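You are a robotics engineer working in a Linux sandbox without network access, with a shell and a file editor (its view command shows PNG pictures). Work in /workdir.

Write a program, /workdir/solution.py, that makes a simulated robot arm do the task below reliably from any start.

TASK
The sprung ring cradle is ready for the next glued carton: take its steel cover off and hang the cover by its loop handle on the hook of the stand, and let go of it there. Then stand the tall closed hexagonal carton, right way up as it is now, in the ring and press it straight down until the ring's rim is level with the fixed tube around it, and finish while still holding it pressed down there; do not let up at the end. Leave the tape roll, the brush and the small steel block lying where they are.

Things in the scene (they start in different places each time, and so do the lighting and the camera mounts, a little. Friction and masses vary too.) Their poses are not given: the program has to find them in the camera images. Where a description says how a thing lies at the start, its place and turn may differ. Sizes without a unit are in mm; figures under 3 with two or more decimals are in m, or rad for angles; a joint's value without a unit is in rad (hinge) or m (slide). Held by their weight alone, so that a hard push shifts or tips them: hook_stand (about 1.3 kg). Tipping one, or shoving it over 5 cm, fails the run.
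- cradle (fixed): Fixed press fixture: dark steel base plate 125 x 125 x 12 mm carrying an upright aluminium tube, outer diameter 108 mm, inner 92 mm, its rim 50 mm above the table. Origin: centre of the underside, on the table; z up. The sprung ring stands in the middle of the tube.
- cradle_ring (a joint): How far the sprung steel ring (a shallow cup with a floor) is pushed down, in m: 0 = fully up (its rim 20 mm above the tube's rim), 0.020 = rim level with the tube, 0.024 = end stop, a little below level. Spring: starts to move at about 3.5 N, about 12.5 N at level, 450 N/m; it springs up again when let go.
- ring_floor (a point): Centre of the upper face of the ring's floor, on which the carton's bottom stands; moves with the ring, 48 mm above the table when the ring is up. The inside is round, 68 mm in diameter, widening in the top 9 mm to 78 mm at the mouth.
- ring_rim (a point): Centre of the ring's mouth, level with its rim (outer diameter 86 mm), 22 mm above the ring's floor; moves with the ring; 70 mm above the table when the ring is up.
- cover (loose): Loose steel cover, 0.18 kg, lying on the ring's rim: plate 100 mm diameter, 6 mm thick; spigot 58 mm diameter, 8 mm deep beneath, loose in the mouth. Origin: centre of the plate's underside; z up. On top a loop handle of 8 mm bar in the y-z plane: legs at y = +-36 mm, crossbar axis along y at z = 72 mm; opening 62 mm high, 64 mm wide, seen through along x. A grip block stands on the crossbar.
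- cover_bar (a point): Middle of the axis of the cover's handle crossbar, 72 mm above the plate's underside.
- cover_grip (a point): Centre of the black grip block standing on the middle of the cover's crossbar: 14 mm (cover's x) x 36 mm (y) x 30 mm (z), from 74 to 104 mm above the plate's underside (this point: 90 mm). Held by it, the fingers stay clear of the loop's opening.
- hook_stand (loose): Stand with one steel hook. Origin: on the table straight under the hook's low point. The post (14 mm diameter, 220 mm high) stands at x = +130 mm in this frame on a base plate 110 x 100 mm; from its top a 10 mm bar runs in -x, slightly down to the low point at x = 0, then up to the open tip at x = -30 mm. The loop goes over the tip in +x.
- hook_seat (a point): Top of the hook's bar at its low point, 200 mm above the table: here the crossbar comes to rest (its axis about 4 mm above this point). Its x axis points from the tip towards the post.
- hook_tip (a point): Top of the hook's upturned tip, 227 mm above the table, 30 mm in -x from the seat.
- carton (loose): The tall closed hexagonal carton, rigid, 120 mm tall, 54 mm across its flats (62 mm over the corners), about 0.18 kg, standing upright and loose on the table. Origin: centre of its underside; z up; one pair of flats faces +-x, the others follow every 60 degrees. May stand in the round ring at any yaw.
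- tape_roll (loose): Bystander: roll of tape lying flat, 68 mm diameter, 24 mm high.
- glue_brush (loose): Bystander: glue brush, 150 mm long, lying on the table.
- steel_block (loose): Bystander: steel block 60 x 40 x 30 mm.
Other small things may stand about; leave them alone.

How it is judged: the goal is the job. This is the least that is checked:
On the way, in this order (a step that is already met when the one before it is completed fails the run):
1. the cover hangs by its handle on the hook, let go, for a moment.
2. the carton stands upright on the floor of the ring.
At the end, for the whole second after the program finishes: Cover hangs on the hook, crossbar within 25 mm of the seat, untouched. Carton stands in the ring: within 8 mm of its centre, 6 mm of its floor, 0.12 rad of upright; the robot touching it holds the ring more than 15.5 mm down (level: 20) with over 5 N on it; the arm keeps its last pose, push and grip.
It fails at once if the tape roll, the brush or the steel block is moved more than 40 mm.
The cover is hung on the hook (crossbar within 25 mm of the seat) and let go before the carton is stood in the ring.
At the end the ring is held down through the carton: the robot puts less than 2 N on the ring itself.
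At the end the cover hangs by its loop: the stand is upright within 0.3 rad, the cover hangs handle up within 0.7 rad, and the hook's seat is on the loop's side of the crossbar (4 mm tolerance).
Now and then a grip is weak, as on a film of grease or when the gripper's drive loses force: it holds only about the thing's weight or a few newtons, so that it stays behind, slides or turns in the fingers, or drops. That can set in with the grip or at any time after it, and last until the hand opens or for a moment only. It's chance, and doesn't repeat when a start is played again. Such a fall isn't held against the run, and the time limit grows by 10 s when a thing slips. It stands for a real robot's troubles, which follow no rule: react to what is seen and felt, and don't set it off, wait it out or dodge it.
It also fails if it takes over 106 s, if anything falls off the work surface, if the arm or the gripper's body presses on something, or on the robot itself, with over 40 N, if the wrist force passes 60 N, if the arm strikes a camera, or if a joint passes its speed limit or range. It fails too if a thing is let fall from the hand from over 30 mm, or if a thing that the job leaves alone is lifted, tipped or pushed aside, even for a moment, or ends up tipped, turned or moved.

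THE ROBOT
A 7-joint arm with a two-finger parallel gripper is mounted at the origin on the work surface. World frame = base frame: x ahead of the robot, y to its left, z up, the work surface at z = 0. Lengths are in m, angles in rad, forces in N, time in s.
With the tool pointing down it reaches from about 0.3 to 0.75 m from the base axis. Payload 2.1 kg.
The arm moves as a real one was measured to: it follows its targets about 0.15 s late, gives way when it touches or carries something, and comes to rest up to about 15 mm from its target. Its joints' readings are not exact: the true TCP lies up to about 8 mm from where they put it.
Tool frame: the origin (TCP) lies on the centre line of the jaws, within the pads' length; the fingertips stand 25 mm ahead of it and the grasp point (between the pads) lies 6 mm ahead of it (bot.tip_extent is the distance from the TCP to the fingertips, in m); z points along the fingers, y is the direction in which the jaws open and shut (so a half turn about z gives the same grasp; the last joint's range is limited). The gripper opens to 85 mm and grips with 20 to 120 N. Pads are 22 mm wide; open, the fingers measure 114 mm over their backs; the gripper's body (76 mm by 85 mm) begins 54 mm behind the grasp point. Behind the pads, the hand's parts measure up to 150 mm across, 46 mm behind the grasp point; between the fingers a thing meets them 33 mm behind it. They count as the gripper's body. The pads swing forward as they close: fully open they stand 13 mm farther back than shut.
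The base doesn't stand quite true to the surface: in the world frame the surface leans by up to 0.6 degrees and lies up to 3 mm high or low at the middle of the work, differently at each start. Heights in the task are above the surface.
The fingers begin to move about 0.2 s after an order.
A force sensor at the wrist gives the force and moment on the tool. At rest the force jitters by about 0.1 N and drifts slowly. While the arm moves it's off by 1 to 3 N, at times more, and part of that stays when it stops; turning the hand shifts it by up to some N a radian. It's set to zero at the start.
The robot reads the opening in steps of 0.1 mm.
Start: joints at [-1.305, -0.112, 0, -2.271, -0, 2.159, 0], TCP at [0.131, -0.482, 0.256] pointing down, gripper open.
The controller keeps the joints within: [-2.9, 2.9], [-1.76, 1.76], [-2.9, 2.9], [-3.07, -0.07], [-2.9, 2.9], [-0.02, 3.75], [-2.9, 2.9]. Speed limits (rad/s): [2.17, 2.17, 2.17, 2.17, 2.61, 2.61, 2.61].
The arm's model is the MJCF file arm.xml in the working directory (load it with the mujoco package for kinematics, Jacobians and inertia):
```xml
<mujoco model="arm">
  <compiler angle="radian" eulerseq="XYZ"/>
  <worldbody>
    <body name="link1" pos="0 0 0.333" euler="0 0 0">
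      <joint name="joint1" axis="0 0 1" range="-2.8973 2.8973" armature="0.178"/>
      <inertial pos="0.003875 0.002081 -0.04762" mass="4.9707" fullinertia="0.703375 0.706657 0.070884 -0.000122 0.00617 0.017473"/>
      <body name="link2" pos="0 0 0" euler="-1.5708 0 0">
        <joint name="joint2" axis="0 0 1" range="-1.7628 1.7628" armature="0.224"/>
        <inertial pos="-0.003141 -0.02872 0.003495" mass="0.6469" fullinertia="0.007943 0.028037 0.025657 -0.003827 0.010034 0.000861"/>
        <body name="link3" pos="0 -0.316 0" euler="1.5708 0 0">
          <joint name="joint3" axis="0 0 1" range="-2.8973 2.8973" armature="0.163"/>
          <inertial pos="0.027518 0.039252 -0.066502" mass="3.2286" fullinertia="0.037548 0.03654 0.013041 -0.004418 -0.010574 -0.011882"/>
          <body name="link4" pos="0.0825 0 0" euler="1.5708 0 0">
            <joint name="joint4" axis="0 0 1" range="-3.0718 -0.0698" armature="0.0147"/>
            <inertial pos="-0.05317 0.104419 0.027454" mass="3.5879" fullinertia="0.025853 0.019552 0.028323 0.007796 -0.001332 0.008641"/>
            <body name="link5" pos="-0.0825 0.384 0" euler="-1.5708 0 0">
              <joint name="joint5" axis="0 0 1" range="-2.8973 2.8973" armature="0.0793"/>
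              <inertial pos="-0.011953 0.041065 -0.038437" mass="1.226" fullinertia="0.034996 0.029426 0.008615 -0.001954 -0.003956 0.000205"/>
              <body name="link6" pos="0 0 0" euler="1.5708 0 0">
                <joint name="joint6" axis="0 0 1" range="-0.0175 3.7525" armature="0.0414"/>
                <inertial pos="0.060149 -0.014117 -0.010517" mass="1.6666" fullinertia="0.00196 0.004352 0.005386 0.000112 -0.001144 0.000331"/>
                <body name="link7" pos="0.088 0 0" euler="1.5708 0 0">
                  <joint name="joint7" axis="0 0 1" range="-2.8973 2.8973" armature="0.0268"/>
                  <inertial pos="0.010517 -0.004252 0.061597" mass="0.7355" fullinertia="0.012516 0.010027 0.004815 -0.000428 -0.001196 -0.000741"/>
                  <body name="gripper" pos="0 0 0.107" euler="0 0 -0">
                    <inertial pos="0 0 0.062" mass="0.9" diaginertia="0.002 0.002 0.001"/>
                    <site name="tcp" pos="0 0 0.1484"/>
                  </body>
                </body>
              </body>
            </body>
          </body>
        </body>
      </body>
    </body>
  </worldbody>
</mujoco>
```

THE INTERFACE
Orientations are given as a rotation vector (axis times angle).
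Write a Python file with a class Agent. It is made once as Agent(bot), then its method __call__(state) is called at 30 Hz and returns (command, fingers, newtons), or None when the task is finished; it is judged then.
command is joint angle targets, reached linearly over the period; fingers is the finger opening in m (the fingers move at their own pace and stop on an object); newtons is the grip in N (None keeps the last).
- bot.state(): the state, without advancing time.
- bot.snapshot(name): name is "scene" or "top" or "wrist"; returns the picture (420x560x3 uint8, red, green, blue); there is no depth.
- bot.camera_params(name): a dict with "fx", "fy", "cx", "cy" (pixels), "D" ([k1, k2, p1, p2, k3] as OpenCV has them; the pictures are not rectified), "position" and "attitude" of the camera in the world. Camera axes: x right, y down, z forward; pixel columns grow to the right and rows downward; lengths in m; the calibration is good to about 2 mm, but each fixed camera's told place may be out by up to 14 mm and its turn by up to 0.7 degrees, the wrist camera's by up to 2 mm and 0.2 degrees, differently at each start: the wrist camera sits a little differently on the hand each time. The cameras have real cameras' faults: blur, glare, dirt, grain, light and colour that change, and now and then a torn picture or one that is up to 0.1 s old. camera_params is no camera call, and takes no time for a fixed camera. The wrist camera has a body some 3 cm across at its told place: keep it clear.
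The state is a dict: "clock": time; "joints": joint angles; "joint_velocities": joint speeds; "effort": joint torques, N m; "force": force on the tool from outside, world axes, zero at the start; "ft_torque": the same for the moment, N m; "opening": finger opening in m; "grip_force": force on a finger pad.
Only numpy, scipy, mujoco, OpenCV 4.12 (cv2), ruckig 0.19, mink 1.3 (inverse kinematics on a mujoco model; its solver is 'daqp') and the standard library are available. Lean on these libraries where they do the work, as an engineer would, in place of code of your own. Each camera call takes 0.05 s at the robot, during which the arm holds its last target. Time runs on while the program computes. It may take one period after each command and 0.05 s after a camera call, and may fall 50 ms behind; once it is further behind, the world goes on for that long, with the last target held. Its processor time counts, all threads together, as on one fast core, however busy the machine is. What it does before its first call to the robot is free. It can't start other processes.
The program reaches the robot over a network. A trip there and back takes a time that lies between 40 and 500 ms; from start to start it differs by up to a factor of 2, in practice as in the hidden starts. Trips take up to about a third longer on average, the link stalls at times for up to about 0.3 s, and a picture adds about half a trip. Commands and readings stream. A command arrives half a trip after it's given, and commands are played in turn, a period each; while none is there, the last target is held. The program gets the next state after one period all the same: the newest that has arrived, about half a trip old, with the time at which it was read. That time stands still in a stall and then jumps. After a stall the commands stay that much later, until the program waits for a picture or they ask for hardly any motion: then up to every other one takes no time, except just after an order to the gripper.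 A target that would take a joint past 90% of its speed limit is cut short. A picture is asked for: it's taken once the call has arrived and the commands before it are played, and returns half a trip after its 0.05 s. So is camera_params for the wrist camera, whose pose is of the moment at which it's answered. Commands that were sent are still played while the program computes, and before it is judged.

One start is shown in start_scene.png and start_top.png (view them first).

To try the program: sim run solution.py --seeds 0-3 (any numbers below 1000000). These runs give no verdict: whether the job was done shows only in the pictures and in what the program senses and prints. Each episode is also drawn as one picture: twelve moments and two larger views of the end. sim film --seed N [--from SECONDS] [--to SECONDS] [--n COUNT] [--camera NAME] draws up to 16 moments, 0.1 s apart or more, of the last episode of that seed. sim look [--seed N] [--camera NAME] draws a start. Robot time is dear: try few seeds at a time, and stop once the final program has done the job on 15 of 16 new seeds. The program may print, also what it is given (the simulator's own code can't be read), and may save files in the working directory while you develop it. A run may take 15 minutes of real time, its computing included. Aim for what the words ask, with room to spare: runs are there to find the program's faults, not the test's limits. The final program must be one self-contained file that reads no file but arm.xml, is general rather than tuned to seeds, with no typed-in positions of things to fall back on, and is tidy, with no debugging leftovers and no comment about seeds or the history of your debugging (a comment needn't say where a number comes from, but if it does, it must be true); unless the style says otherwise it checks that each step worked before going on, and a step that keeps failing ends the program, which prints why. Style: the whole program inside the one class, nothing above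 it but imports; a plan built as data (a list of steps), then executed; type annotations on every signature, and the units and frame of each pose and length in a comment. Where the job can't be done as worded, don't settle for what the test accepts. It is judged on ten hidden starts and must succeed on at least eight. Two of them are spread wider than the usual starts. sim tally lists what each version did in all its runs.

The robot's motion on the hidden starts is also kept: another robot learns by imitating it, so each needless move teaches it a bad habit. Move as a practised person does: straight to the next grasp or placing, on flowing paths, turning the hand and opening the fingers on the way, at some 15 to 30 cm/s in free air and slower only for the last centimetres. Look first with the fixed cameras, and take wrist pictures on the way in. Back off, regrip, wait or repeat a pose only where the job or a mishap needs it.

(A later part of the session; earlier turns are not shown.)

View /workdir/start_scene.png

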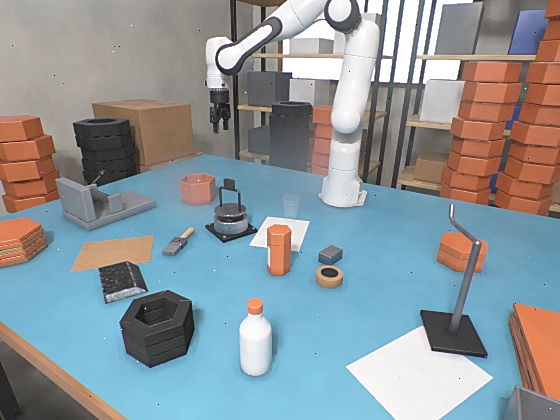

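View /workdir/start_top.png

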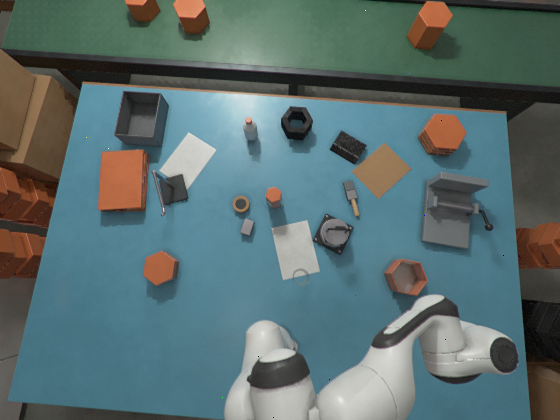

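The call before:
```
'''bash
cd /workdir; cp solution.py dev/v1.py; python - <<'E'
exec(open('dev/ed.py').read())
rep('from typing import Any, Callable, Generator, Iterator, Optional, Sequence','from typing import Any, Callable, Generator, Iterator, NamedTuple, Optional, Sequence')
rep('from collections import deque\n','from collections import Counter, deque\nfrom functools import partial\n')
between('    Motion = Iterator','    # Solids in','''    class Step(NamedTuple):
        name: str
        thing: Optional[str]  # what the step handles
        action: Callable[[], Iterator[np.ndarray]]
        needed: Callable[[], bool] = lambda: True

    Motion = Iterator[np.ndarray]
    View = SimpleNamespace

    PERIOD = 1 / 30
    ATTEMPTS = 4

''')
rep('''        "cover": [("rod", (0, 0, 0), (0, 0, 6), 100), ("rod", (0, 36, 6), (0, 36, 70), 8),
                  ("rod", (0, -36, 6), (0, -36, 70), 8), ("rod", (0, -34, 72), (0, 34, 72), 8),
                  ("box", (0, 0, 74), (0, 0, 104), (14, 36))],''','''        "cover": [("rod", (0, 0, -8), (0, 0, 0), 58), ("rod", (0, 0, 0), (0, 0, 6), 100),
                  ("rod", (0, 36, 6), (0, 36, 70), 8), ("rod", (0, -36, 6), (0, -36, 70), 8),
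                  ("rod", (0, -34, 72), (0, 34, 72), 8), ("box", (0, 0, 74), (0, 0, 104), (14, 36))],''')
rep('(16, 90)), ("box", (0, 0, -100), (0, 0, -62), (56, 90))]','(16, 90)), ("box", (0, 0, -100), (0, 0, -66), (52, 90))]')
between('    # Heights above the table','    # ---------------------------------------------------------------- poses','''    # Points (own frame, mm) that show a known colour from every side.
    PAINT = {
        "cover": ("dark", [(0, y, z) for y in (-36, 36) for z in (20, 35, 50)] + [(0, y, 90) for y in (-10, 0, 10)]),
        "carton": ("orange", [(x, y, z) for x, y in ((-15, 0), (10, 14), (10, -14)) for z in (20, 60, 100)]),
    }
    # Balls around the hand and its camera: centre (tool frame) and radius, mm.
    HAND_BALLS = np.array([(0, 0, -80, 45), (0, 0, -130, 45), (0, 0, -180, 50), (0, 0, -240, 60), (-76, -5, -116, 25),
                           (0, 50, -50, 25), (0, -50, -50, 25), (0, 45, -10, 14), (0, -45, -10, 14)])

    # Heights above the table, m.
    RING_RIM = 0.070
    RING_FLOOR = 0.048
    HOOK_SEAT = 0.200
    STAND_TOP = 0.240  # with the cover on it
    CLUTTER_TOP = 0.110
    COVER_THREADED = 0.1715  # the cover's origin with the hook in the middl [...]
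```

View /workdir/pics/z.png

```text
data/run_b_2485_0088.pkl
   1 cover old 0.71 new 0.71
   2 cover old 0.53 new 0.53
   3 cover 0.48 [-0.3 -3.  -0.2 -0.6  9.3 -1.6] 0.48 [-0.5 -3.  -3.5  0.3 -1.5 -0.5]
   4 cover 0.55 [-0.8 -3.6 -0.3 -8.  14.   1. ] 0.58 [-0.6 -3.6 -3.7 -1.9 -0.6  1.8]
the cover is not seen in the hand
   5 cover 0.01 [-2.7  1.1 -0.2 -0.1  1.8  0.3] 0.25 [ -6.7   0.6 -32.1  -1.4  47.4   0.4]
   6 cover old 0.43 new 0.23
   7 cover old 0.40 new 0.28
   8 cover old 0.41 new 0.18
data/run_b_2541_0123.pkl
   1 cover old 0.64 new 0.64
   2 cover old 0.58 new 0.54
   3 cover 0.62 [-1.1  0.2  0.2 11.5 13.6 -0.9] 0.62 [-1.1  0.2  0.2 11.5 13.6 -0.9]
   4 cover 0.48 [-1.   0.2  0.3 10.7 12.2 -0.6] 0.48 [-1.   0.2  0.3 10.7 12.2 -0.6]
   5 cover old 0.43 new 0.31
   6 carton old 0.83 new 0.82
   7 carton 0.75 [ 0.2 -0.3  0.  -2.3 -1.8 -2.8] 0.75 [ 0.2 -0.3  0.  -2.3 -1.8 -2.8]
   8 carton 0.81 [-0.1 -0.4  0.5 -2.5 -1.5 -3. ] 0.81 [-0.1 -0.4  0.5 -2.5 -1.5 -3. ]
data/run_b_2556_0012.pkl
   1 cover old 0.72 new 0.72
   2 cover old 0.58 new 0.58
   3 cover old 0.54 new 0.52
   4 cover 0.58 [ -0.   -0.6  -1.7  -3.7 -27.9   0.7] 0.69 [  1.2  -1.4 -14.8   0.3  -0.7   0.1]
   5 cover 0.59 [-1.4 -0.3 -1.1 -0.5 -0.7  0.3] 0.64 [ -0.7  -0.4  -7.5  -2.9 -30.2  -0.1]
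   6 cover old 0.52 new 0.52
   7 carton old 0.79 new 0.76
   8 carton 0.55 [ -0.   -1.3  -0.1 -10.2 -11.9  -1.4] 0.61 [  21.9  -13.1   11.1 -119.5 -212.5    0.1]
   9 carton 0.58 [ -0.2  -0.7   0.   -8.8 -11.7  -1.8] 0.60 [  36.3  -20.3   10.2 -174.1 -315.8   -1.4]
data/run_b_2655_0124.pkl
   1 cover old 0.58 new 0.58
   2 cover old 0.51 new 0.51
   3 cover 0.61 [-2.8 -0.3 -0.6 -0.9  2.5  0.4] 0.61 [-2.8 -0.3 -0.6 -0.9  2.5  0.4]
   4 cover 0.62 [-2.8 -0.4 -0.2  0.2  4.3 -0.2] 0.64 [-2.7 -0.6 -2.8  5.9 15.9  0.9]
   5 cover old 0.48 new 0.47
   6 carton old 0.80 new 0.79
   7 carton 0.69 [ 1.6  0.6 -0.1 -0.5 -5.2 -1.7] 0.70 [ 2.4  1.  -3.9 -2.5 -0.7  0.1]
   8 carton 0.74 [ 1.1  0.1  0.3 -4.5 -2.4 -2.6] 0.74 [ 1.1  0.1  0.3 -4.5 -2.4 -2.6]
```

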